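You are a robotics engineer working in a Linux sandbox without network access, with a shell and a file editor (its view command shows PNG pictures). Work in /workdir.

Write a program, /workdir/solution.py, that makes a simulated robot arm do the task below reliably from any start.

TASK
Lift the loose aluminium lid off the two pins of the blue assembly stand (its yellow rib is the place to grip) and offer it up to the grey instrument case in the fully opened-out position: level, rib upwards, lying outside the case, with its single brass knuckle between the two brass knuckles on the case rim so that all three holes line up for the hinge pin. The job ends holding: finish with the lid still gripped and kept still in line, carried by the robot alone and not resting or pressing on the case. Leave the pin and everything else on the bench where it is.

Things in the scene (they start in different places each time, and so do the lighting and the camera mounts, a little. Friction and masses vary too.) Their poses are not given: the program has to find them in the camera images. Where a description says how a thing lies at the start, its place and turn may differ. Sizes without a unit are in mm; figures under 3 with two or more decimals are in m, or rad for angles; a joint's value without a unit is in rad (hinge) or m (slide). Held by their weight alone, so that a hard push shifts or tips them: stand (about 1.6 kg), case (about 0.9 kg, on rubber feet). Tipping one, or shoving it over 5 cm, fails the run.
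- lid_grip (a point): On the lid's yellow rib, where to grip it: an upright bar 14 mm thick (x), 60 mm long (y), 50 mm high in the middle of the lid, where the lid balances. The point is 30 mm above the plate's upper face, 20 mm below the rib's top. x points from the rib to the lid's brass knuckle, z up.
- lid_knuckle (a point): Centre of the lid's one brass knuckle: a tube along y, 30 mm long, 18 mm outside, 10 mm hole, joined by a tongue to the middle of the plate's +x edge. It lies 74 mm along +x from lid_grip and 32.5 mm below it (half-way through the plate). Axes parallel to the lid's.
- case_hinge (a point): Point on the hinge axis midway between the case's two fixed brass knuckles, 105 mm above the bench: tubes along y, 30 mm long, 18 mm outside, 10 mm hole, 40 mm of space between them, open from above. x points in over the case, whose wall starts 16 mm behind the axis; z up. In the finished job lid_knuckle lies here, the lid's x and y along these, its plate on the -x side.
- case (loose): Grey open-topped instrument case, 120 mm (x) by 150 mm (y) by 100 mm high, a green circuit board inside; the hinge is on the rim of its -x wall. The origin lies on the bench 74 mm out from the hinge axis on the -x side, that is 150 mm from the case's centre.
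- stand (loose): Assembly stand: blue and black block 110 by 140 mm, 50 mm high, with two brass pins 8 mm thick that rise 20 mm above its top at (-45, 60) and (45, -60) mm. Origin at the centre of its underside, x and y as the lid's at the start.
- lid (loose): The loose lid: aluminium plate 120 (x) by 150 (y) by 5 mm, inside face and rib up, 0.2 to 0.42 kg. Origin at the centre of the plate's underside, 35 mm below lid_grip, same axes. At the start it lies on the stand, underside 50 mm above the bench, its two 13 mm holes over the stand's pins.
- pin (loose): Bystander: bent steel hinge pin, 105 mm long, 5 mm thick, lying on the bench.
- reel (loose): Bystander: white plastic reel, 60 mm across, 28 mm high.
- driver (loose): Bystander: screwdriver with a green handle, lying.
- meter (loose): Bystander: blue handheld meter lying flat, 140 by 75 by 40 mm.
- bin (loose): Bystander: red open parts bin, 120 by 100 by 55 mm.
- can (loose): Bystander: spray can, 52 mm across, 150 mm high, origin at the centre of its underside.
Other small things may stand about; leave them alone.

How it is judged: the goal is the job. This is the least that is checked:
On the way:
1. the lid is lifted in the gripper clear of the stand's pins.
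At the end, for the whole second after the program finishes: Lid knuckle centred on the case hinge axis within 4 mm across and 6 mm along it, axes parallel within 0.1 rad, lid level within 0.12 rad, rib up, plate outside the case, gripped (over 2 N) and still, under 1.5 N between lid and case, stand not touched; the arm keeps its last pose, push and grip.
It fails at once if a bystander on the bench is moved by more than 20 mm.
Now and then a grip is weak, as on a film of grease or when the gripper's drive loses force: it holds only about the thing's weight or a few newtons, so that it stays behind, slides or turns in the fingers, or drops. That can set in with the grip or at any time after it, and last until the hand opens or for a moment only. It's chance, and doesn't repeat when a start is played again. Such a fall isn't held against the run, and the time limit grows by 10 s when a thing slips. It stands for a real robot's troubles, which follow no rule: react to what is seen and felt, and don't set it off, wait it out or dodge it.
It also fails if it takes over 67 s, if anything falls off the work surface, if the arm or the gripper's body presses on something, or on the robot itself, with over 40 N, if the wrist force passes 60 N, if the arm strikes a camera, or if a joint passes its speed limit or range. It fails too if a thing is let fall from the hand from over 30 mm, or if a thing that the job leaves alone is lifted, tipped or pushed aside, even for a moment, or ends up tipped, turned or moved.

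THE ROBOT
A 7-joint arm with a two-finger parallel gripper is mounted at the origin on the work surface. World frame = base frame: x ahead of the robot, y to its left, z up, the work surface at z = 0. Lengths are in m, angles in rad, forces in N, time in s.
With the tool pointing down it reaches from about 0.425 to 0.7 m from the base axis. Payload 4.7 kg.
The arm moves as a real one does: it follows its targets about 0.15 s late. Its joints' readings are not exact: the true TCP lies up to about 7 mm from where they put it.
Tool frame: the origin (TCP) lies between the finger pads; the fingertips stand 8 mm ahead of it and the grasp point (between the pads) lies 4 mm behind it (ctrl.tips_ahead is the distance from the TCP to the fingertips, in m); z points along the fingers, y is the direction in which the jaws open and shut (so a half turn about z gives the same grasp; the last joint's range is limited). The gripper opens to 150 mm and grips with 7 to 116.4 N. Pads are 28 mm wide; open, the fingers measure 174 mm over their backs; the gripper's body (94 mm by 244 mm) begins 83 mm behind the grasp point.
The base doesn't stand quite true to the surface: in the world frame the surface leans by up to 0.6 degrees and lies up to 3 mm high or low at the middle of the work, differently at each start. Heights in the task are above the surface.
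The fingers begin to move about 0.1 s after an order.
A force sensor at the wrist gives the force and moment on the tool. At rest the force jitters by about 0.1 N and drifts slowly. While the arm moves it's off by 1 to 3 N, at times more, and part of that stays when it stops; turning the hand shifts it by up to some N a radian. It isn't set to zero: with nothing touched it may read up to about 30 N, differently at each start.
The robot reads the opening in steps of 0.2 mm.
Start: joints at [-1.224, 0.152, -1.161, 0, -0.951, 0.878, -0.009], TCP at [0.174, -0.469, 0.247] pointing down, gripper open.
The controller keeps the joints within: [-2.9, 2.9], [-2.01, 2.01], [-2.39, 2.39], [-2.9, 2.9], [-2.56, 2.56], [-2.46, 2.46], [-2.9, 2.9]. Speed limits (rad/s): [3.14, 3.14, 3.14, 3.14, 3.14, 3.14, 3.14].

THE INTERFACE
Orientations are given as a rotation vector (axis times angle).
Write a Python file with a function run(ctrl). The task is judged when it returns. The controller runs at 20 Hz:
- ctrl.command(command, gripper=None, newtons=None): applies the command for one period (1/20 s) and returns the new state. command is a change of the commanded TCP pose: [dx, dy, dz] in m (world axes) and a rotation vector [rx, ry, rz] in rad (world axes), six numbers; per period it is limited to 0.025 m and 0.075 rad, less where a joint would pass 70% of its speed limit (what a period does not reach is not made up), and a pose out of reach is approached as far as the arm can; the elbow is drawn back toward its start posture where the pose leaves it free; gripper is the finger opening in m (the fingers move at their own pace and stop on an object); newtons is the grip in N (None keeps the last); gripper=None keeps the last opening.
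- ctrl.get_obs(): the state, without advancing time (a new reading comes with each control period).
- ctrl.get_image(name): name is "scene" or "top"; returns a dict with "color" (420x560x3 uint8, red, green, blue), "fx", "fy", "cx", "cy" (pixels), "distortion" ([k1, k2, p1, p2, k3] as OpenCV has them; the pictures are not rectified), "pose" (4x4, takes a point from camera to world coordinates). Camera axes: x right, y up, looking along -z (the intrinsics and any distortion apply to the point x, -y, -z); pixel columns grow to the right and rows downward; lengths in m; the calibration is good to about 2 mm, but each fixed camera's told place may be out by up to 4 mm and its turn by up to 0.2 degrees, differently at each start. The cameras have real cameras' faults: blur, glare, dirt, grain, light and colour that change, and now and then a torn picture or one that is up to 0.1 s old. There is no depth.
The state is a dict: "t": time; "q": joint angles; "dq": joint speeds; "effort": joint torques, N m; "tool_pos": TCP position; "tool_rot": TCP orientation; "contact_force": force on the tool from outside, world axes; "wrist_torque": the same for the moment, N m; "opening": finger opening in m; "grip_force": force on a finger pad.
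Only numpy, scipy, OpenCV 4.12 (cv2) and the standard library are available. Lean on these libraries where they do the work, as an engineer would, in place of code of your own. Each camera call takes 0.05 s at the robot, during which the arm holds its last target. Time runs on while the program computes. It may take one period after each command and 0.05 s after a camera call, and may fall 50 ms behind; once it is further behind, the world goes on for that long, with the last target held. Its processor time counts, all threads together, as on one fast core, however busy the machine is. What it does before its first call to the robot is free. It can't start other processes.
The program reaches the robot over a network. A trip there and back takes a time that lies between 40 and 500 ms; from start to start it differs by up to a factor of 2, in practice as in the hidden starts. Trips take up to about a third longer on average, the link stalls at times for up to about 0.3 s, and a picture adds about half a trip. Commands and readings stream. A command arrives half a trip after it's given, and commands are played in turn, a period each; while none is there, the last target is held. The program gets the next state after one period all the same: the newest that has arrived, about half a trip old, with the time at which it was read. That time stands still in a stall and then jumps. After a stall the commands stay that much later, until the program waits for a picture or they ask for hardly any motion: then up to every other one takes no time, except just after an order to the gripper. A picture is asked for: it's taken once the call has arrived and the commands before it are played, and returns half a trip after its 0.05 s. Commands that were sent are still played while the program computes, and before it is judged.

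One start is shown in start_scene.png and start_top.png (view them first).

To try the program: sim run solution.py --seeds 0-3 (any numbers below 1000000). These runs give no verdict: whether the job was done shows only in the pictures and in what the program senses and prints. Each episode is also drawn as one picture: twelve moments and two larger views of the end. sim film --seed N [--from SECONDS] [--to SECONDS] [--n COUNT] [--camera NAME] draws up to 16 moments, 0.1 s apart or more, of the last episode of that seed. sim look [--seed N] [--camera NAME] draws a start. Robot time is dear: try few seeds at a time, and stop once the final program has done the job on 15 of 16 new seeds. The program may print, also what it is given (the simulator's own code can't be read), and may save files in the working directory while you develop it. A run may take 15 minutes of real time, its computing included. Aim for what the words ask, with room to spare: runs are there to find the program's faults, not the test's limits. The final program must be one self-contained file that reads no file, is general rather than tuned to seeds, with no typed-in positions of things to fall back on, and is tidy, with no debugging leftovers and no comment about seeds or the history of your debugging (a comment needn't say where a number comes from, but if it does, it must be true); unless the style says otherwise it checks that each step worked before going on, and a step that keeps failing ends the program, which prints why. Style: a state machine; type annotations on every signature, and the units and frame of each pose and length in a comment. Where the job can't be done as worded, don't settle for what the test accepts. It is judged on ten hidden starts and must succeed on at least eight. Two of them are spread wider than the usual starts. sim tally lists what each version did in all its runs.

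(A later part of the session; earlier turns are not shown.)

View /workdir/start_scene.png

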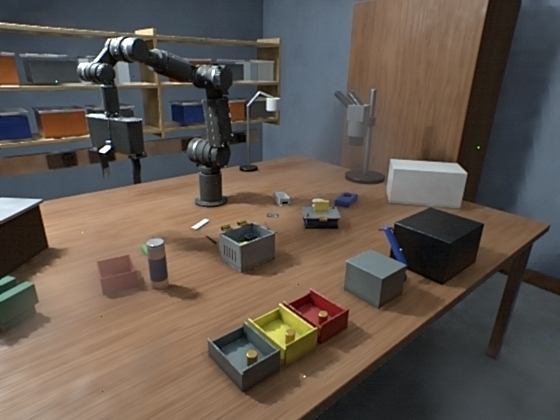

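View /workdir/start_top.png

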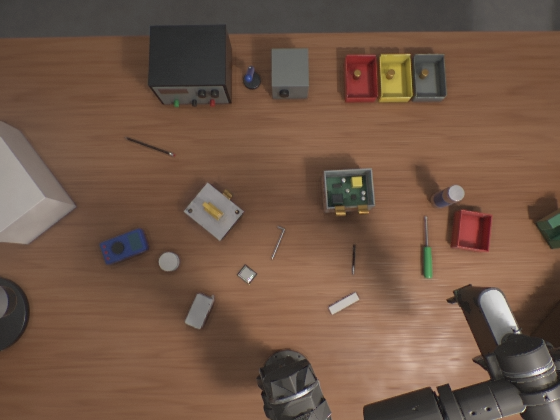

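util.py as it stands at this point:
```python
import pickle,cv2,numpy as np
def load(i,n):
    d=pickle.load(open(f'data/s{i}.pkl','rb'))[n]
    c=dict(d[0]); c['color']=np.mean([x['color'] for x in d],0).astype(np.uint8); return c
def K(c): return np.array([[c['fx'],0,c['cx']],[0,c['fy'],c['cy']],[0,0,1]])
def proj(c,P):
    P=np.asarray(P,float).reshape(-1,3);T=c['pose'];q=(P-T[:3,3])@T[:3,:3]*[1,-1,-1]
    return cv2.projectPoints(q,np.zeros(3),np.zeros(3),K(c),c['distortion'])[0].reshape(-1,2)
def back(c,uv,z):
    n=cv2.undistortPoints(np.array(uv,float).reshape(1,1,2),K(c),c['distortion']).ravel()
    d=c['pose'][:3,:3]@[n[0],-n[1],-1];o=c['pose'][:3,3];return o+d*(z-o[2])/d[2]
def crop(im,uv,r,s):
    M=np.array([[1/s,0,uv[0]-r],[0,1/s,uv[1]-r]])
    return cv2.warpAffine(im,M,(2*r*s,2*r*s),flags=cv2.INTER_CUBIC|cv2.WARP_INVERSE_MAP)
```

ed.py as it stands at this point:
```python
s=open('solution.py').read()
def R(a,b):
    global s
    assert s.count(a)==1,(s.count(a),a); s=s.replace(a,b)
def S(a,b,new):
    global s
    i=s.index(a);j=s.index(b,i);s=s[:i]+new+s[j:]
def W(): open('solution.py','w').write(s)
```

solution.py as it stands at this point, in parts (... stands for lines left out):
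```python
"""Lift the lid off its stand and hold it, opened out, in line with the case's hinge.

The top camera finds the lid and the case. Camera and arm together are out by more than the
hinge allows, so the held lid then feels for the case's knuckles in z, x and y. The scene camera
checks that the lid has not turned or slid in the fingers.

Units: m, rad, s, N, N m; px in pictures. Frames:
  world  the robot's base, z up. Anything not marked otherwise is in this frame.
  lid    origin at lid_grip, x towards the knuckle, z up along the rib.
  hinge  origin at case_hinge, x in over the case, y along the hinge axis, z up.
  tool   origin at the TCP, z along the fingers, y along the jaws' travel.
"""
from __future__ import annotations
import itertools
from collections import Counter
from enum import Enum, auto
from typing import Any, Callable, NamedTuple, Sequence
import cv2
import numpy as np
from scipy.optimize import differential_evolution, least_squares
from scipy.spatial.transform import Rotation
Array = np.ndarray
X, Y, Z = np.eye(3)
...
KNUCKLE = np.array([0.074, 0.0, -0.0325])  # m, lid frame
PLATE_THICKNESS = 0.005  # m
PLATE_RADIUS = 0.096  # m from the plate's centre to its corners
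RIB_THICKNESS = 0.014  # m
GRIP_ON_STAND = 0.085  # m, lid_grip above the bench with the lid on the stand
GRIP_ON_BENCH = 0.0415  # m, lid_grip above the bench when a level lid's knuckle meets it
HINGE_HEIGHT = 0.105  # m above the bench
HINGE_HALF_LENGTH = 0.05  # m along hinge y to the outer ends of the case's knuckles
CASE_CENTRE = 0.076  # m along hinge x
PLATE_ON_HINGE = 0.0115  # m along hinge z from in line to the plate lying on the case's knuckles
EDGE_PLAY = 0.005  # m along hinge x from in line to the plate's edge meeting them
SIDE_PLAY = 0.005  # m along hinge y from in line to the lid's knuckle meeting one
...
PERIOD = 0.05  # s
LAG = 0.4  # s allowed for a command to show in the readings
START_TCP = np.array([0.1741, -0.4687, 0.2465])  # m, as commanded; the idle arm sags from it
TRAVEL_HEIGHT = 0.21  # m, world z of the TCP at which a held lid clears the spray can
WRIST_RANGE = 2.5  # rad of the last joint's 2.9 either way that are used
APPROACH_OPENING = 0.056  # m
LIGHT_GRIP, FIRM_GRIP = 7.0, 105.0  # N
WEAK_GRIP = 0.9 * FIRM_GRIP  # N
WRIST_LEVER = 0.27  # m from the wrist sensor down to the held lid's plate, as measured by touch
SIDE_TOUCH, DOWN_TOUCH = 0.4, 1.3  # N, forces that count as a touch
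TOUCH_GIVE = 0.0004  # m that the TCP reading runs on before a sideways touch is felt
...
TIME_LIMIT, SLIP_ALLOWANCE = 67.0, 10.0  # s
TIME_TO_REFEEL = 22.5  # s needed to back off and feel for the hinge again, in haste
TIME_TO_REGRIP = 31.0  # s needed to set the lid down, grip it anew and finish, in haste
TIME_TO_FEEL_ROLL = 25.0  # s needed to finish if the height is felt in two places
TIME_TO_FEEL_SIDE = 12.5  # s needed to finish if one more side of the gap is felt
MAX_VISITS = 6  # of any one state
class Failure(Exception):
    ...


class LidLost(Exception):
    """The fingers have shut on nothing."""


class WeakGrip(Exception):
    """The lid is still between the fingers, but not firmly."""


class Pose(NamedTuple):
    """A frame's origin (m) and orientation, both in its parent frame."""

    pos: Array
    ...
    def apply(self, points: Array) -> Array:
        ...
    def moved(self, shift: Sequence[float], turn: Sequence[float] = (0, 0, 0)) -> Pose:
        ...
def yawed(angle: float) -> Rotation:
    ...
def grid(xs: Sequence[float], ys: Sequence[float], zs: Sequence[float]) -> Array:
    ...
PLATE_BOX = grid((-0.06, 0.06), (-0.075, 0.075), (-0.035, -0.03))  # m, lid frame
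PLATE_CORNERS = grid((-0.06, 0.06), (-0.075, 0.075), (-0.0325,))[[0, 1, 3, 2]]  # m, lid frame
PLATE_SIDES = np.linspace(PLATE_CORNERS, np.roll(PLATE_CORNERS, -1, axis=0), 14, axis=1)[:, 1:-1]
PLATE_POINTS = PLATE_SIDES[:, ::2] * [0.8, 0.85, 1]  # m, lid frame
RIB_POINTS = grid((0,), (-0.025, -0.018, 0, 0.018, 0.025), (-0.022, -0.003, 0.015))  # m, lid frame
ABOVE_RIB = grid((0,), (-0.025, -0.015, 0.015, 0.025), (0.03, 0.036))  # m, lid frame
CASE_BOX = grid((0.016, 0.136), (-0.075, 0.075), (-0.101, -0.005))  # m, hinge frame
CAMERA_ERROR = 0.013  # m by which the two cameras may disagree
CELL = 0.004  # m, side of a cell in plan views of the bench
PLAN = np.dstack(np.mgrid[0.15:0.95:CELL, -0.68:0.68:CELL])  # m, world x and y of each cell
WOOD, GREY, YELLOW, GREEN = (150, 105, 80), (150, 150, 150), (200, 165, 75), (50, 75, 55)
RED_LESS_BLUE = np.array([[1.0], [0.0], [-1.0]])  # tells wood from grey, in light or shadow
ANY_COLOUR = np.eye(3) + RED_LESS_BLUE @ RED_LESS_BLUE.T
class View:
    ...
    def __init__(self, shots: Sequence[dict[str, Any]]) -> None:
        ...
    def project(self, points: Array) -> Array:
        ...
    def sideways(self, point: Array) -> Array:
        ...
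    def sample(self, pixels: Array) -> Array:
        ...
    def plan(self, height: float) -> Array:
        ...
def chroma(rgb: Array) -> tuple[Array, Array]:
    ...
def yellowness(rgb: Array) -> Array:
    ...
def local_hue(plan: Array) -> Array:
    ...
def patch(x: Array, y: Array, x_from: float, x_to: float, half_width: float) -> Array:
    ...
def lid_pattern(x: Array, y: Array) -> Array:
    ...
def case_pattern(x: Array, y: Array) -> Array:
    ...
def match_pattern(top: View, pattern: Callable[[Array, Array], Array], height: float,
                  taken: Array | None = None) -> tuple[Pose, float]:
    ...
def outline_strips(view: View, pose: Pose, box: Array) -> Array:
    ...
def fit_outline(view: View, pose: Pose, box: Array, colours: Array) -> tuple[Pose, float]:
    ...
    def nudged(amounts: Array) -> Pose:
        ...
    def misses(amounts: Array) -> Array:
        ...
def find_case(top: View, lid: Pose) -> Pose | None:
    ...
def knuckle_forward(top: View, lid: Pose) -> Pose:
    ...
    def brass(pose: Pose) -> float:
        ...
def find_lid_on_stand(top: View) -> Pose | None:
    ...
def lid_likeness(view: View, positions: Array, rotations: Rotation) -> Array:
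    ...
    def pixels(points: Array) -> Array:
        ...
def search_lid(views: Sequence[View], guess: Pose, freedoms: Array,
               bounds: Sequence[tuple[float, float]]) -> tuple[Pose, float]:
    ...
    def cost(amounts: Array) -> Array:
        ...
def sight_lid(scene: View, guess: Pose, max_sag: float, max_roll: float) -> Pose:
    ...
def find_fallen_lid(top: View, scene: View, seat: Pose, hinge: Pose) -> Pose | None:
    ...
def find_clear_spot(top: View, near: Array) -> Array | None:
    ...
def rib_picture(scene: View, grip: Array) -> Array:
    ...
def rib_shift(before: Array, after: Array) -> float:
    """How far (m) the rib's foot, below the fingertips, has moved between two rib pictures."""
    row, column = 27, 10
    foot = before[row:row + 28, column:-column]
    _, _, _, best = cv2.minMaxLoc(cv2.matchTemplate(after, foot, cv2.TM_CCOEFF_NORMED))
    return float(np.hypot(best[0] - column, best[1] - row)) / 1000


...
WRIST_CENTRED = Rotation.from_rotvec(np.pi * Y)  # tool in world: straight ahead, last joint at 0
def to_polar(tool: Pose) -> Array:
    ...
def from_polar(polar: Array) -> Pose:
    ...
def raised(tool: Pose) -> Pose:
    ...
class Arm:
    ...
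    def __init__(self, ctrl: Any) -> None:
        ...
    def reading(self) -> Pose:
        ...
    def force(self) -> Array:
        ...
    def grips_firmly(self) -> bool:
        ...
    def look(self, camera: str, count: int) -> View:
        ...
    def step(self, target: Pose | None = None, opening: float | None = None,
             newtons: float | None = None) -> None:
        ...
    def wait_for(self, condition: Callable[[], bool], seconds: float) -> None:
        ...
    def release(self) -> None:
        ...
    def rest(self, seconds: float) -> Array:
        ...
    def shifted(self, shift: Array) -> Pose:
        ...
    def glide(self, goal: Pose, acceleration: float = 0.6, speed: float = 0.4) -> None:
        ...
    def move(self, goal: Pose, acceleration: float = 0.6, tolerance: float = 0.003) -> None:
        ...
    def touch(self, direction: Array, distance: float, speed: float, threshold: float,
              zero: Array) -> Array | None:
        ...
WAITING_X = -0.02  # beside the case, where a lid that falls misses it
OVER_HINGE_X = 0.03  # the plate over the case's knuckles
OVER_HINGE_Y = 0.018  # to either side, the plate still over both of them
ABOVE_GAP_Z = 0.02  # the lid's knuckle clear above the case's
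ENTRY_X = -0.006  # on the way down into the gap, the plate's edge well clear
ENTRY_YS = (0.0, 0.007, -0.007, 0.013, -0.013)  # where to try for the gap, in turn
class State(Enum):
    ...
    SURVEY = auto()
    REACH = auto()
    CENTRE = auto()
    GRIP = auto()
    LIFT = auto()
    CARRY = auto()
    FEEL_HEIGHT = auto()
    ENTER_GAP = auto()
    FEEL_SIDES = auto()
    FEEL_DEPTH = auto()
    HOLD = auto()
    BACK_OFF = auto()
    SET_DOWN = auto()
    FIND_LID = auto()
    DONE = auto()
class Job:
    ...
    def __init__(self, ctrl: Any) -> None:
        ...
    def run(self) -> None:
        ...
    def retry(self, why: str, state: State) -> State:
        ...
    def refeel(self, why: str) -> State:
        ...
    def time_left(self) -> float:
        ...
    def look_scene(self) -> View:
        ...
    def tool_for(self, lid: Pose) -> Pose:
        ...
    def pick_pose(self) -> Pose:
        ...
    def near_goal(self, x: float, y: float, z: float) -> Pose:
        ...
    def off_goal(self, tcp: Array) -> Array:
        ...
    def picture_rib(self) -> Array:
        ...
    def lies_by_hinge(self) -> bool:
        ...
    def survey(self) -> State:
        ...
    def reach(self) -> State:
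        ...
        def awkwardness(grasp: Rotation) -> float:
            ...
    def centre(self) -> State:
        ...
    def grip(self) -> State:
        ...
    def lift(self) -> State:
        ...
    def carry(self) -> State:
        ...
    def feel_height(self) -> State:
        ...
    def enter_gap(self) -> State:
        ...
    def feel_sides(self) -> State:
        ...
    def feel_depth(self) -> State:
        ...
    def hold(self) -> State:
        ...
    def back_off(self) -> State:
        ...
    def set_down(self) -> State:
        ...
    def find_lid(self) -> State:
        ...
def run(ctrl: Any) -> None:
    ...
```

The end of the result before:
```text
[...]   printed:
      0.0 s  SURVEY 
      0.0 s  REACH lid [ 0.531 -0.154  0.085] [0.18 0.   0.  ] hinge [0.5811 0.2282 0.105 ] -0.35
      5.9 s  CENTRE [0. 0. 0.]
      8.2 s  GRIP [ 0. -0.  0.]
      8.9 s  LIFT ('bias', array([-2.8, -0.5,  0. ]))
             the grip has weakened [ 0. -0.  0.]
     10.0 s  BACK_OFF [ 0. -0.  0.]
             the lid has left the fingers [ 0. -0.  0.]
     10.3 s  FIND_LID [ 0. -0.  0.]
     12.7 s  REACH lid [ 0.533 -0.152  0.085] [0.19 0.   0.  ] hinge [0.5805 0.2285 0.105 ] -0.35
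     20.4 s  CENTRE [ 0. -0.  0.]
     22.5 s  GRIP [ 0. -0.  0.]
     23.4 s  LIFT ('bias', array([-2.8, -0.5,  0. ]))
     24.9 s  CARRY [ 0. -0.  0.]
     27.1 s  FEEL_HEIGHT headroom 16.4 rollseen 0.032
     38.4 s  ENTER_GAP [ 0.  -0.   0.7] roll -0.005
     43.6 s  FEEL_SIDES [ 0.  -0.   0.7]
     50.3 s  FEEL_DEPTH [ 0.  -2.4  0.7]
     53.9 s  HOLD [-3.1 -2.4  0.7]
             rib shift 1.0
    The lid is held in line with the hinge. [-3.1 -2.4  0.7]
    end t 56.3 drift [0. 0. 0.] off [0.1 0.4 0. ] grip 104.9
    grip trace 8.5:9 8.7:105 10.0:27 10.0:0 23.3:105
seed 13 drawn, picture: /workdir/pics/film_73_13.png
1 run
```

```bash
cd /workdir; cat > m5.py <<'E'
from solution import *
from util import crop
import pickle
o=[]
for n in ('12dropheight','18dropgap','17dropsides','18dropcarry','13droplift'):
    log,ims,d=pickle.load(open(f'data/run{n}.pkl','rb'));P=lambda k:Pose(d[k][0],Rotation.from_rotvec(d[k][1]))
    x=[m for m in ims if m[0]=='FIND_LID'];t,s=View([m[3] for m in x[:2]]),View([m[3] for m in x[2:4]])
    for k in range(0,len(x),4):
        p,sc=match_pattern(View([m[3] for m in x[k:k+2]]),lid_pattern,.035,P('hinge').apply(.076*X));print(n,p.pos,round(sc,2))
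    c=P('hinge').pos-.05*Z if 'height' in n else P('lid').pos
    o.append(np.vstack([crop(v.rgb.astype(np.uint8),v.project(c),60,3) for v in (t,s)]))
cv2.imwrite('pics/t.png',np.hstack(o)[...,::-1])
E
python3 m5.py
```

View /workdir/pics/t.png

```text
12dropheight [ 0.646 -0.448  0.035] 0.38
12dropheight [ 0.57  -0.136  0.035] 0.63
12dropheight [ 0.57  -0.136  0.035] 0.63
12dropheight [ 0.59  -0.14   0.035] 0.62
12dropheight [ 0.59  -0.14   0.035] 0.62
18dropgap [0.434 0.168 0.035] 0.74
17dropsides [ 0.426 -0.176  0.035] 0.84
18dropcarry [0.494 0.02  0.035] 0.8
13droplift [ 0.538 -0.156  0.035] 0.8
```

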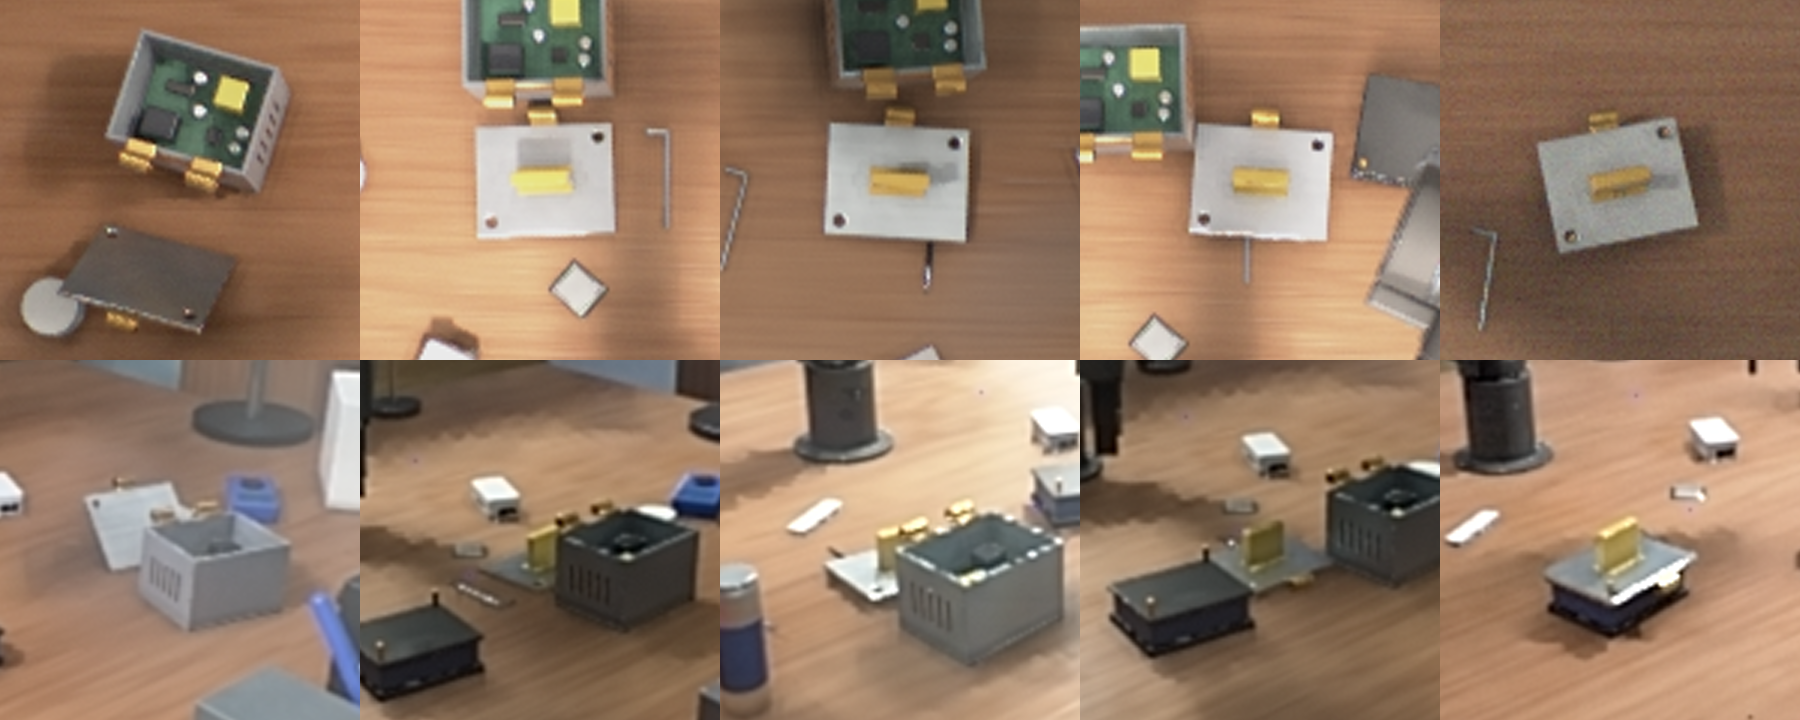

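```bash
cd /workdir; python3 - <<'E'
from ed import *
S('    yaw, *slant','def find_clear_spot','''    if likeness < 0.42 or rib_contrast(top, lid) < 0.12:
        return None
    yaw, *slant = knuckle_forward(top, lid).rot.as_euler("ZYX")
    slant = [angle if abs(angle) > 0.09 else 0.0 for angle in slant]  # less is lost in the noise
    return Pose(lid.pos, Rotation.from_euler("ZYX", [yaw, *slant]))


''')
R('def find_fallen_lid','''def rib_contrast(top: View, lid: Pose) -> float:
    """How much yellower than its plate the rib of a lid at this world pose looks."""
    rib, plate = (np.median(yellowness(top.sample(top.project(lid.apply(points)))))
                  for points in (RIB_POINTS, PLATE_POINTS))
    return float(rib - plate)


def find_fallen_lid''')
W()
E
cat > m6.py <<'E'
from solution import *
import pickle,glob
c=[]
for f in glob.glob('data/s*.pkl'):
    t=View(pickle.load(open(f,'rb'))['top']);c.append(rib_contrast(t,find_lid_on_stand(t)))
print('rib contrast',np.sort(c)[:5].round(2))
for f in sorted(glob.glob('data/run1*.pkl')+glob.glob('data/run[679].pkl')):
    log,ims,d=pickle.load(open(f,'rb'));P=lambda k:Pose(d[k][0],Rotation.from_rotvec(d[k][1]))
    seat=P('seat') if 'seat' in d else P('lid')
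    b=sight_lid(View([m[3] for m in ims[3:5]]),seat,0,.01).pos-seat.pos
    x=[m for m in ims if m[0]=='FIND_LID']
    for k in range(0,len(x)-3,4):
        t,s=View([m[3] for m in x[k:k+2]]),View([m[3] for m in x[k+2:k+4]]);s.eye=s.eye-b;F=find_fallen_lid(t,s,seat,P('hinge'));print('   fallen',f,F and F.pos.round(3))
    if not any(m[0]=='HOLD' for m in ims): continue
    r=[];rb=P('goal').pos-P('hinge').apply(-KNUCKLE)
    for tag in ('ENTER_GAP','HOLD'):
        x=[m for m in ims if m[1]=='scene' and m[0]==tag][-2:];o=next(o for o in log if o['t']>x[1][2]['t'])
        r.append(rib_picture(View([m[3] for m in x]),o['tool_pos']-d['grasp'][0]+b-rb))
    m=cv2.minMaxLoc(cv2.matchTemplate(r[1],r[0][27:55,10:-10],cv2.TM_CCOEFF_NORMED))
    print(f,m[3][0]-10,m[3][1]-27,round(m[1],2),'open',sorted({round(o['opening']*1e3,1) for o in log if o['tag'] in('FEEL_DEPTH','HOLD')}),P('hinge').rot.as_rotvec()[2].round(3))
E
python3 m6.py
```

```text
rib contrast [0.08 0.09 0.11 0.12 0.12]
data/run10.pkl -1 0 0.98 open [13.7] 0.237
data/run11.pkl -1 0 0.95 open [13.7] -0.258
data/run12.pkl 0 0 0.96 open [13.7] -0.273
   fallen data/run12dropheight.pkl None
   fallen data/run12dropheight.pkl None
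   fallen data/run12dropheight.pkl None
   fallen data/run12dropheight.pkl None
   fallen data/run12dropheight.pkl None
data/run13.pkl 1 0 0.93 open [13.7] -0.346
   fallen data/run13droplift.pkl [ 0.533 -0.152  0.085]
data/run13droplift.pkl 0 -1 0.95 open [13.7] -0.346
data/run14.pkl -1 2 0.94 open [13.7] 0.152
data/run15.pkl 1 -1 0.9 open [13.7] -0.111
data/run15roll.pkl 1 -1 0.95 open [13.7] -0.111
data/run16.pkl 0 1 0.97 open [13.7] 0.255
data/run17.pkl 0 -1 0.98 open [13.7] 0.075
   fallen data/run17dropsides.pkl [ 0.427 -0.178  0.039]
data/run18.pkl -1 0 0.88 open [13.7] 0.067
   fallen data/run18dropcarry.pkl [0.497 0.022 0.038]
data/run18dropcarry.pkl -1 0 0.8 open [13.7] 0.071
   fallen data/run18dropgap.pkl [0.435 0.171 0.04 ]
data/run18dropgap.pkl -2 1 0.79 open [13.7] 0.078
data/run18yerr.pkl -1 1 0.81 open [13.7] 0.067
data/run6.pkl -1 -1 0.99 open [13.7] -0.11
data/run7.pkl -4 1 0.92 open [13.7] 0.228
data/run9.pkl 1 -1 0.99 open [13.8] 0.288
```

```bash
cd /workdir; python3 - <<'E'
from ed import *
R("rib_contrast(top, lid) < 0.12","rib_contrast(top, lid) < 0.06")
R('''    """How far (m) the rib's foot, below the fingertips, has moved between two rib pictures."""''','''    """How far (m) the rib's foot, below the fingertips, has moved between two rib pictures.

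    A sideways shift, which is the less sure, counts half.
    """''')
R("np.hypot(best[0] - column, best[1] - row)","np.hypot((best[0] - column) / 2, best[1] - row)")
R('''checks that the lid has not turned or slid in the fingers.
''','''warns if the lid has turned or slid in the fingers. A grip that weakens is renewed, and a lid
that falls is found and picked up again.
''')
R('''    """The lid is still between the fingers, but not firmly."""''','''    """The pads have pressed with less than their ordered force."""''')
W()
E
python3 m6.py | grep fallen; awk 'length>100{print FILENAME": "FNR}' solution.py; sed -n '1,/^# -* motion/p' solution.py
```

```text
   fallen data/run12dropheight.pkl None
   fallen data/run12dropheight.pkl None
   fallen data/run12dropheight.pkl None
   fallen data/run12dropheight.pkl None
   fallen data/run12dropheight.pkl None
   fallen data/run13droplift.pkl [ 0.533 -0.152  0.085]
   fallen data/run17dropsides.pkl [ 0.427 -0.178  0.039]
   fallen data/run18dropcarry.pkl [0.497 0.022 0.038]
   fallen data/run18dropgap.pkl [0.435 0.171 0.04 ]
"""Lift the lid off its stand and hold it, opened out, in line with the case's hinge.

The top camera finds the lid and the case. Camera and arm together are out by more than the
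hinge allows, so the held lid then feels for the case's knuckles in z, x and y. The scene camera
warns if the lid has turned or slid in the fingers. A grip that weakens is renewed, and a lid
that falls is found and picked up again.

Units: m, rad, s, N, N m; px in pictures. Frames:
  world  the robot's base, z up. Anything not marked otherwise is in this frame.
  lid    origin at lid_grip, x towards the knuckle, z up along the rib.
  hinge  origin at case_hinge, x in over the case, y along the hinge axis, z up.
  tool   origin at the TCP, z along the fingers, y along the jaws' travel.
"""
from __future__ import annotations

import itertools
from collections import Counter
from enum import Enum, auto
from typing import Any, Callable, NamedTuple, Sequence

import cv2
import numpy as np
from scipy.optimize import differential_evolution, least_squares
from scipy.spatial.transform import Rotation

Array = np.ndarray
X, Y, Z = np.eye(3)

# The parts.
KNUCKLE = np.array([0.074, 0.0, -0.0325])  # m, lid frame
PLATE_THICKNESS = 0.005  # m
PLATE_RADIUS = 0.096  # m from the plate's centre to its corners
RIB_THICKNESS = 0.014  # m
GRIP_ON_STAND = 0.085  # m, lid_grip above the bench with the lid on the stand
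GRIP_ON_BENCH = 0.0415  # m, lid_grip above the bench when a level lid's knuckle meets it
HINGE_HEIGHT = 0.105  # m above the bench
HINGE_HALF_LENGTH = 0.05  # m along hinge y to the outer ends of the case's knuckles
CASE_CENTRE = 0.076  # m along hinge x
PLATE_ON_HINGE = 0.0115  # m along hinge z from in line to the plate lying on the case's knuckles
EDGE_PLAY = 0.005  # m along hinge x from in line to the plate's edge meeting them
SIDE_PLAY = 0.005  # m along hinge y from in line to the lid's knuckle meeting one

# The robot.
PERIOD = 0.05  # s
LAG = 0.4  # s allowed for a command to show in the readings
START_TCP = np.array([0.1741, -0.4687, 0.2465])  # m, as commanded; the idle arm sags from it
TRAVEL_HEIGHT = 0.21  # m, world z of the TCP at which a held lid clears the spray can
WRIST_RANGE = 2.5  # rad of the last joint's 2.9 either way that are used
APPROACH_OPENING = 0.056  # m
LIGHT_GRIP, FIRM_GRIP = 7.0, 105.0  # N
WEAK_GRIP = 0.9 * FIRM_GRIP  # N
WRIST_LEVER = 0.27  # m from the wrist sensor down to the held lid's plate, as measured by touch
SIDE_TOUCH, DOWN_TOUCH = 0.4, 1.3  # N, forces that count as a touch
TOUCH_GIVE = 0.0004  # m that the TCP reading runs on before a sideways touch is felt

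# The job.
TIME_LIMIT, SLIP_ALLOWANCE = 67.0, 10.0  # s
TIME_TO_REFEEL = 22.5  # s needed to back off and feel for the hinge again, in haste
TIME_TO_REGRIP = 31.0  # s needed to set the lid down, grip it anew and finish, in haste
TIME_TO_FEEL_ROLL = 25.0  # s needed to finish if the height is felt in two places
TIME_TO_FEEL_SIDE = 12.5  # s needed to finish if one more side of the gap is felt
MAX_VISITS = 6  # of any one state


class Failure(Exception):
    """The job cannot go on."""


class LidLost(Exception):
    """The fingers have shut on nothing."""


class WeakGrip(Exception):
    """The pads have pressed with less than their ordered force."""


class Pose(NamedTuple):
    """A frame's origin (m) and orientation, both in its parent frame."""

    pos: Array
    rot: Rotation

    def apply(self, points: Array) -> Array:
        """Take points (..., 3), m, from this frame to the parent frame."""
        return np.asarray(points) @ self.rot.as_matrix().T + self.pos

    def moved(self, shift: Sequence[float], turn: Sequence[float] = (0, 0, 0)) -> Pose:
        """This frame after a shift (m) and a turn (rotation vector, rad) in its own axes."""
        return Pose(self.apply(shift), self.rot * Rotation.from_rotvec(turn))


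def yawed(angle: float) -> Rotation:
    """A turn about z, rad."""
    return Rotation.from_rotvec(angle * Z)


def grid(xs: Sequence[float], ys: Sequence[float], zs: Sequence[float]) -> Array:
    """All points (n, 3) that have one of the given x, y and z each."""
    return np.array(list(itertools.product(xs, ys, zs)))


# ---------------------------------------------------------------------------------- vision

PLATE_BOX = grid((-0.06, 0.06), (-0.075, 0.075), (-0.035, -0.03))  # m, lid frame
PLATE_CORNERS = grid((-0.06, 0.06), (-0.075, 0.075), (-0.0325,))[[0, 1, 3, 2]]  # m, lid frame
PLATE_SIDES = np.linspace(PLATE_CORNERS, np.roll(PLATE_CORNERS, -1, axis=0), 14, axis=1)[:, 1:-1]
PLATE_POINTS = PLATE_SIDES[:, ::2] * [0.8, 0.85, 1]  # m, lid frame
RIB_POINTS = grid((0,), (-0.025, -0.018, 0, 0.018, 0.025), (-0.022, -0.003, 0.015))  # m, lid frame
ABOVE_RIB = grid((0,), (-0.025, -0.015, 0.015, 0.025), (0.03, 0.036))  # m, lid frame
CASE_BOX = grid((0.016, 0.136), (-0.075, 0.075), (-0.101, -0.005))  # m, hinge frame
CAMERA_ERROR = 0.013  # m by which the two cameras may disagree
CELL = 0.004  # m, side of a cell in plan views of the bench
PLAN = np.dstack(np.mgrid[0.15:0.95:CELL, -0.68:0.68:CELL])  # m, world x and y of each cell
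WOOD, GREY, YELLOW, GREEN = (150, 105, 80), (150, 150, 150), (200, 165, 75), (50, 75, 55)
RED_LESS_BLUE = np.array([[1.0], [0.0], [-1.0]])  # tells wood from grey, in light or shadow
ANY_COLOUR = np.eye(3) + RED_LESS_BLUE @ RED_LESS_BLUE.T


class View:
    """The undistorted median of a few pictures from one camera."""

    def __init__(self, shots: Sequence[dict[str, Any]]) -> None:
        shot = shots[0]
        matrix = np.array([[shot["fx"], 0, shot["cx"]], [0, shot["fy"], shot["cy"]], [0, 0, 1]])
        median = np.median([s["color"] for s in shots], axis=0).astype(np.float32)
        maps = cv2.initUndistortRectifyMap(matrix, np.asarray(shot["distortion"]), None, matrix,
                                           median.shape[1::-1], cv2.CV_32FC1)
        self.rgb = cv2.remap(median, *maps, cv2.INTER_CUBIC,
                             borderMode=cv2.BORDER_REPLICATE).clip(0, 255)
        pose = np.asarray(shot["pose"])
        self.eye = pose[:3, 3]  # m, world
        self.overhead = pose[2, 2] > 0.9  # whether the camera looks nearly straight down
        self.projection = matrix @ (pose[:3, :3] * [1, -1, -1]).T

    def project(self, points: Array) -> Array:
        """Pixels (..., 2) of world points (..., 3), m."""
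        rays = (points - self.eye) @ self.projection.T
        return rays[..., :2] / rays[..., 2:]

    def sideways(self, point: Array) -> Array:
        """The level world direction across the line of sight to a world point, m."""
        across = np.cross(Z, point - self.eye)
        return across / np.linalg.norm(across)

    def sample(self, pixels: Array) -> Array:
        """Colours (..., 3) at pixels (..., 2)."""
        table = pixels.reshape(-1, pixels.shape[-2], 2).astype(np.float32)
        colours = cv2.remap(self.rgb, table, None, cv2.INTER_LINEAR,
                            borderMode=cv2.BORDER_REPLICATE)
        return colours.reshape(*pixels.shape[:-1], 3)

    def plan(self, height: float) -> Array:
        """The picture laid out over PLAN at the given world z, m."""
        points = np.dstack([PLAN, np.full(PLAN.shape[:2], height)])
        return cv2.GaussianBlur(self.sample(self.project(points)), (0, 0), 0.5)


def chroma(rgb: Array) -> tuple[Array, Array]:
    """log(red / green) and log(green / blue), which hardly depend on brightness."""
    logs = np.log(rgb + 8)
    return logs[..., 0] - logs[..., 1], logs[..., 1] - logs[..., 2]


def yellowness(rgb: Array) -> Array:
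    """About 0.6 on yellow paint and brass, about 0 on wood and grey things."""
    red_green, green_blue = chroma(rgb)
    return green_blue - np.abs(red_green)


def local_hue(plan: Array) -> Array:
    """Two colour differences of a plan view, less their surroundings: glare and tint drop out."""
    hue = (plan @ [[1.5, 0], [-1.5, 1], [0, -1]]).astype(np.float32)
    return cv2.GaussianBlur(hue, (0, 0), 0.8) - cv2.GaussianBlur(hue, (0, 0), 4)


def patch(x: Array, y: Array, x_from: float, x_to: float, half_width: float) -> Array:
    """Which of the points x, y lie in a rectangle astride the x axis; all in m."""
    return (x > x_from) & (x < x_to) & (np.abs(y) < half_width)


def lid_pattern(x: Array, y: Array) -> Array:
    """A sketch of the lid from above; x and y in m, lid frame."""
    sketch = np.full((*x.shape, 3), WOOD)
    sketch[patch(x, y, -0.06, 0.06, 0.075)] = GREY
    sketch[patch(x, y, -0.012, 0.012, 0.032) | patch(x, y, 0.06, 0.083, 0.015)] = YELLOW
    return sketch


def case_pattern(x: Array, y: Array) -> Array:
    """A sketch of the case from above; x and y in m from its centre, hinge axes."""
    sketch = np.full((*x.shape, 3), WOOD)
    sketch[patch(x, y, -0.06, 0.06, 0.075)] = GREY
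    sketch[patch(x, y, -0.055, 0.04, 0.06)] = GREEN
    sketch[patch(x, y + 0.033, -0.002, 0.028, 0.015)] = YELLOW
    sketch[patch(x, np.abs(y) - 0.035, -0.085, -0.056, 0.015)] = YELLOW
    return sketch


def match_pattern(top: View, pattern: Callable[[Array, Array], Array], height: float,
                  taken: Array | None = None) -> tuple[Pose, float]:
    """Rough world pose of a level pattern at world z = height (m), and its correlation.

    taken is the world position (m) of something else, which must not be mistaken for it.
    """
    hue = local_hue(top.plan(height))
    half = 25  # cells
    x, y = np.mgrid[-half:half + 1, -half:half + 1] * CELL
    places = PLAN[half:-half, half:-half]
    allowed = None if taken is None else np.uint8(np.linalg.norm(places - taken[:2], axis=2) > 0.07)
    found = []
    for yaw in np.linspace(-np.pi, np.pi, 48, endpoint=False):
        cos, sin = np.cos(yaw), np.sin(yaw)
        template = local_hue(pattern(cos * x + sin * y, cos * y - sin * x))
        scores = cv2.matchTemplate(hue, template, cv2.TM_CCOEFF_NORMED)
        _, score, _, (column, row) = cv2.minMaxLoc(scores, allowed)
        found.append((score, yaw, row, column))
    score, yaw, row, column = max(found)
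    return Pose(np.append(places[row, column], height), yawed(yaw)), score


def outline_strips(view: View, pose: Pose, box: Array) -> Array:
    """A box's silhouette cut in strips of five points, a pixel apart: (n, 5, 3), m, own frame."""
    pixels = view.project(pose.apply(box))
    ring = cv2.convexHull(pixels.astype(np.float32), returnPoints=False).ravel()
    strips = []
    for a, b in zip(ring, np.roll(ring, -1)):
        count = int(np.linalg.norm(pixels[a] - pixels[b]) / 5)
        shares = np.linspace(0, 1, 5 * count + 4)[2:-2].reshape(count, 5, 1)
        strips.append(box[a] + shares * (box[b] - box[a]))
    return np.concatenate(strips)


def fit_outline(view: View, pose: Pose, box: Array, colours: Array) -> tuple[Pose, float]:
    """Refine x, y and yaw of a level box's world pose; also gives the share of outline seen."""
    def nudged(amounts: Array) -> Pose:
        return pose.moved((amounts[0], amounts[1], 0), amounts[2] * Z)

    def misses(amounts: Array) -> Array:
        return ((view.project(nudged(amounts).apply(strips[:, 2])) - edges) * normals).sum(axis=1)

    for reach in (5, 3, 2, 2):  # px searched on each side of the outline
        strips = outline_strips(view, pose, box)
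        pixels = view.project(pose.apply(strips))
        normals = (pixels[:, -1] - pixels[:, 0])[:, ::-1] * [1, -1]
        normals /= np.linalg.norm(normals, axis=1, keepdims=True)
        across = np.arange(-reach - 1, reach + 1.01, 0.1)  # px
        lines = pixels[:, :, None] + across[:, None] * normals[:, None, None]
        profiles = view.sample(lines).mean(axis=1) @ colours
        contrast = np.linalg.norm(profiles[:, 20:] - profiles[:, :-20], axis=2)
        edges = pixels[:, 2] + across[contrast.argmax(axis=1) + 10, None] * normals
        fit = least_squares(misses, np.zeros(3), loss="cauchy", f_scale=reach / 6, x_scale="jac")
        pose = nudged(fit.x)
    return pose, float(np.mean(np.abs(fit.fun) < 0.7))


def find_case(top: View, lid: Pose) -> Pose | None:
    """World pose of the hinge frame, if the case is seen; lid is the lid's world pose."""
    centre, score = match_pattern(top, case_pattern, HINGE_HEIGHT, taken=lid.pos)
    hinge, seen = fit_outline(top, centre.moved(-CASE_CENTRE * X), CASE_BOX, RED_LESS_BLUE)
    return hinge if score > 0.4 and seen > 0.35 else None


def knuckle_forward(top: View, lid: Pose) -> Pose:
    """The lid's world pose or its half turn, whichever has brass where the knuckle belongs."""
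    spots = KNUCKLE + grid((-0.008, -0.004, 0, 0.004), (-0.01, -0.005, 0, 0.005, 0.01), (0,))
    spots = np.stack([spots, spots + 0.033 * Y, spots - 0.033 * Y])  # m, lid frame

    def brass(pose: Pose) -> float:
        on, left, right = yellowness(top.sample(top.project(pose.apply(spots)))).mean(axis=1)
        return on - (left + right) / 2

    return max(lid, lid.moved(np.zeros(3), np.pi * Z), key=brass)


def find_lid_on_stand(top: View) -> Pose | None:
    """World pose of the lid as it lies level on the stand, if it is seen."""
    plate, score = match_pattern(top, lid_pattern, GRIP_ON_STAND + KNUCKLE[2])
    lid, seen = fit_outline(top, plate.moved(-KNUCKLE[2] * Z), PLATE_BOX, ANY_COLOUR)
    return knuckle_forward(top, lid) if score > 0.52 and seen > 0.6 else None


def lid_likeness(view: View, positions: Array, rotations: Rotation) -> Array:
    """For n world poses (m), how well an outlined grey plate and a yellow rib show, up to 1."""
    matrices = rotations.as_matrix().transpose(0, 2, 1)

    def pixels(points: Array) -> Array:
        return view.project(points.reshape(-1, 3) @ matrices + positions[:, None])

    lower, upper = (pixels(PLATE_SIDES + side * PLATE_THICKNESS * Z)
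                    .reshape(len(positions), 4, -1, 2) for side in (-0.5, 0.5))
    outward = (upper[:, :, -1:] - upper[:, :, :1])[..., ::-1] * [1, -1]
    outward /= np.linalg.norm(outward, axis=-1, keepdims=True)
    rim = np.where(((upper - lower) * outward).sum(axis=-1, keepdims=True) > 0, upper, lower)
    steps = np.log((view.sample(rim + outward) + 8) / (view.sample(rim - outward) + 8))
    steps = steps.reshape(len(positions), -1, 3, 3).mean(axis=2)
    wood_outside = np.tanh(4 * steps @ RED_LESS_BLUE).mean(axis=(1, 2))
    any_edge = np.tanh(np.linalg.norm(steps, axis=-1)).mean(axis=1)
    grey = np.exp(-(sum(chroma(view.sample(pixels(PLATE_POINTS)))) / 0.35) ** 2).mean(axis=1)
    rib, beyond = (np.clip(yellowness(view.sample(pixels(points))) / 0.4, 0, 1).mean(axis=1)
                   for points in (RIB_POINTS, ABOVE_RIB))
    yellow = rib - (0 if view.overhead else beyond)
    return 0.35 * wood_outside + 0.25 * any_edge + 0.15 * grey + 0.25 * yellow


def search_lid(views: Sequence[View], guess: Pose, freedoms: Array,
               bounds: Sequence[tuple[float, float]]) -> tuple[Pose, float]:
    """The most lid-like world pose round a guess, and its likeness.

    Each row of freedoms is a way to move, a shift (m) and a turn (rad) in the guess's axes, and
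    is taken by an amount within its bounds.
    """
    def cost(amounts: Array) -> Array:
        changes = amounts.T @ freedoms
        positions = guess.apply(changes[:, :3])
        rotations = guess.rot * Rotation.from_rotvec(changes[:, 3:])
        return -np.mean([lid_likeness(view, positions, rotations) for view in views], axis=0)

    best = differential_evolution(cost, bounds, popsize=20, maxiter=20 * len(bounds), tol=0.002,
                                  recombination=0.9, polish=False, vectorized=True,
                                  updating="deferred", rng=0)
    return guess.moved(*np.split(best.x @ freedoms, 2)), -best.fun


def sight_lid(scene: View, guess: Pose, max_sag: float, max_roll: float) -> Pose:
    """World pose of a lid that may have sagged (m) and rolled (rad) from a guess, at its distance.

    Good to several mm only, and now and then misled by what lies behind the lid.
    """
    sideways = guess.rot.inv().apply(scene.sideways(guess.pos))
    freedoms = np.array([np.r_[sideways, 0, 0, 0], *np.eye(6)[2:4]])
    bounds = [(-CAMERA_ERROR, CAMERA_ERROR), (-CAMERA_ERROR - max_sag, CAMERA_ERROR),
              (-max_roll, max_roll)]
    return search_lid([scene], guess, freedoms, bounds)[0]


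def rib_contrast(top: View, lid: Pose) -> float:
    """How much yellower than its plate the rib of a lid at this world pose looks."""
    rib, plate = (np.median(yellowness(top.sample(top.project(lid.apply(points)))))
                  for points in (RIB_POINTS, PLATE_POINTS))
    return float(rib - plate)


def find_fallen_lid(top: View, scene: View, seat: Pose, hinge: Pose) -> Pose | None:
    """World pose of a lid that lies rib upwards at any height, maybe aslant, if it is seen.

    seat is the world pose it had on the stand, and hinge the case's.
    """
    plate, _ = match_pattern(top, lid_pattern, 0.035, taken=hinge.apply(CASE_CENTRE * X))
    if np.linalg.norm((plate.pos - seat.pos)[:2]) < 0.02:
        lid, seen = fit_outline(top, seat, PLATE_BOX, ANY_COLOUR)
        if seen > 0.8 and np.linalg.norm(lid.pos - seat.pos) < 0.005:
            return lid
    bounds = [(-0.04, 0.04)] * 2 + [(-0.04, 0.08)] + [(-0.8, 0.8)] * 2 + [(-0.3, 0.3)]
    lid, likeness = search_lid([top, scene], plate.moved(-KNUCKLE[2] * Z), np.eye(6), bounds)
    if likeness < 0.42 or rib_contrast(top, lid) < 0.06:
        return None
    yaw, *slant = knuckle_forward(top, lid).rot.as_euler("ZYX")
    slant = [angle if abs(angle) > 0.09 else 0.0 for angle in slant]  # less is lost in the noise
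    return Pose(lid.pos, Rotation.from_euler("ZYX", [yaw, *slant]))


def find_clear_spot(top: View, near: Array) -> Array | None:
    """World x, y (m) of bare bench within reach that has room for the lid, close to near (m)."""
    hues = np.clip(128 + 100 * np.dstack(chroma(top.plan(0.0))), 0, 255).astype(np.uint8)
    odd = sum(cv2.absdiff(hue, cv2.medianBlur(hue, 71)).astype(np.float32)
              for hue in cv2.split(hues))
    bare = (cv2.blur(odd, (2, 2)) < 16).astype(np.uint8)
    room = CELL * cv2.distanceTransform(bare, cv2.DIST_L2, cv2.DIST_MASK_PRECISE)  # m
    radius = np.linalg.norm(PLAN, axis=2)
    usable = ((room > PLATE_RADIUS + 0.005) & (radius > 0.44) & (radius < 0.66)
              & (np.abs(PLAN[..., 1]) < PLAN[..., 0]))
    merit = np.minimum(room, 0.13) - 0.1 * np.linalg.norm(PLAN - near[:2], axis=2)
    return PLAN[usable][merit[usable].argmax()] if usable.any() else None


def rib_picture(scene: View, grip: Array) -> Array:
    """The picture from 75 mm below lid_grip (world, m) up to it, in cells of 1 mm."""
    up, across = np.mgrid[-75:1, -50:51][..., None] / 1000
    return scene.sample(scene.project(grip + up * Z + across * scene.sideways(grip)))


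def rib_shift(before: Array, after: Array) -> float:
    """How far (m) the rib's foot, below the fingertips, has moved between two rib pictures.

    A sideways shift, which is the less sure, counts half.
    """
    row, column = 27, 10
    foot = before[row:row + 28, column:-column]
    _, _, _, best = cv2.minMaxLoc(cv2.matchTemplate(after, foot, cv2.TM_CCOEFF_NORMED))
    return float(np.hypot((best[0] - column) / 2, best[1] - row)) / 1000


# ----------------------------------------------------------------------------------- motion
```

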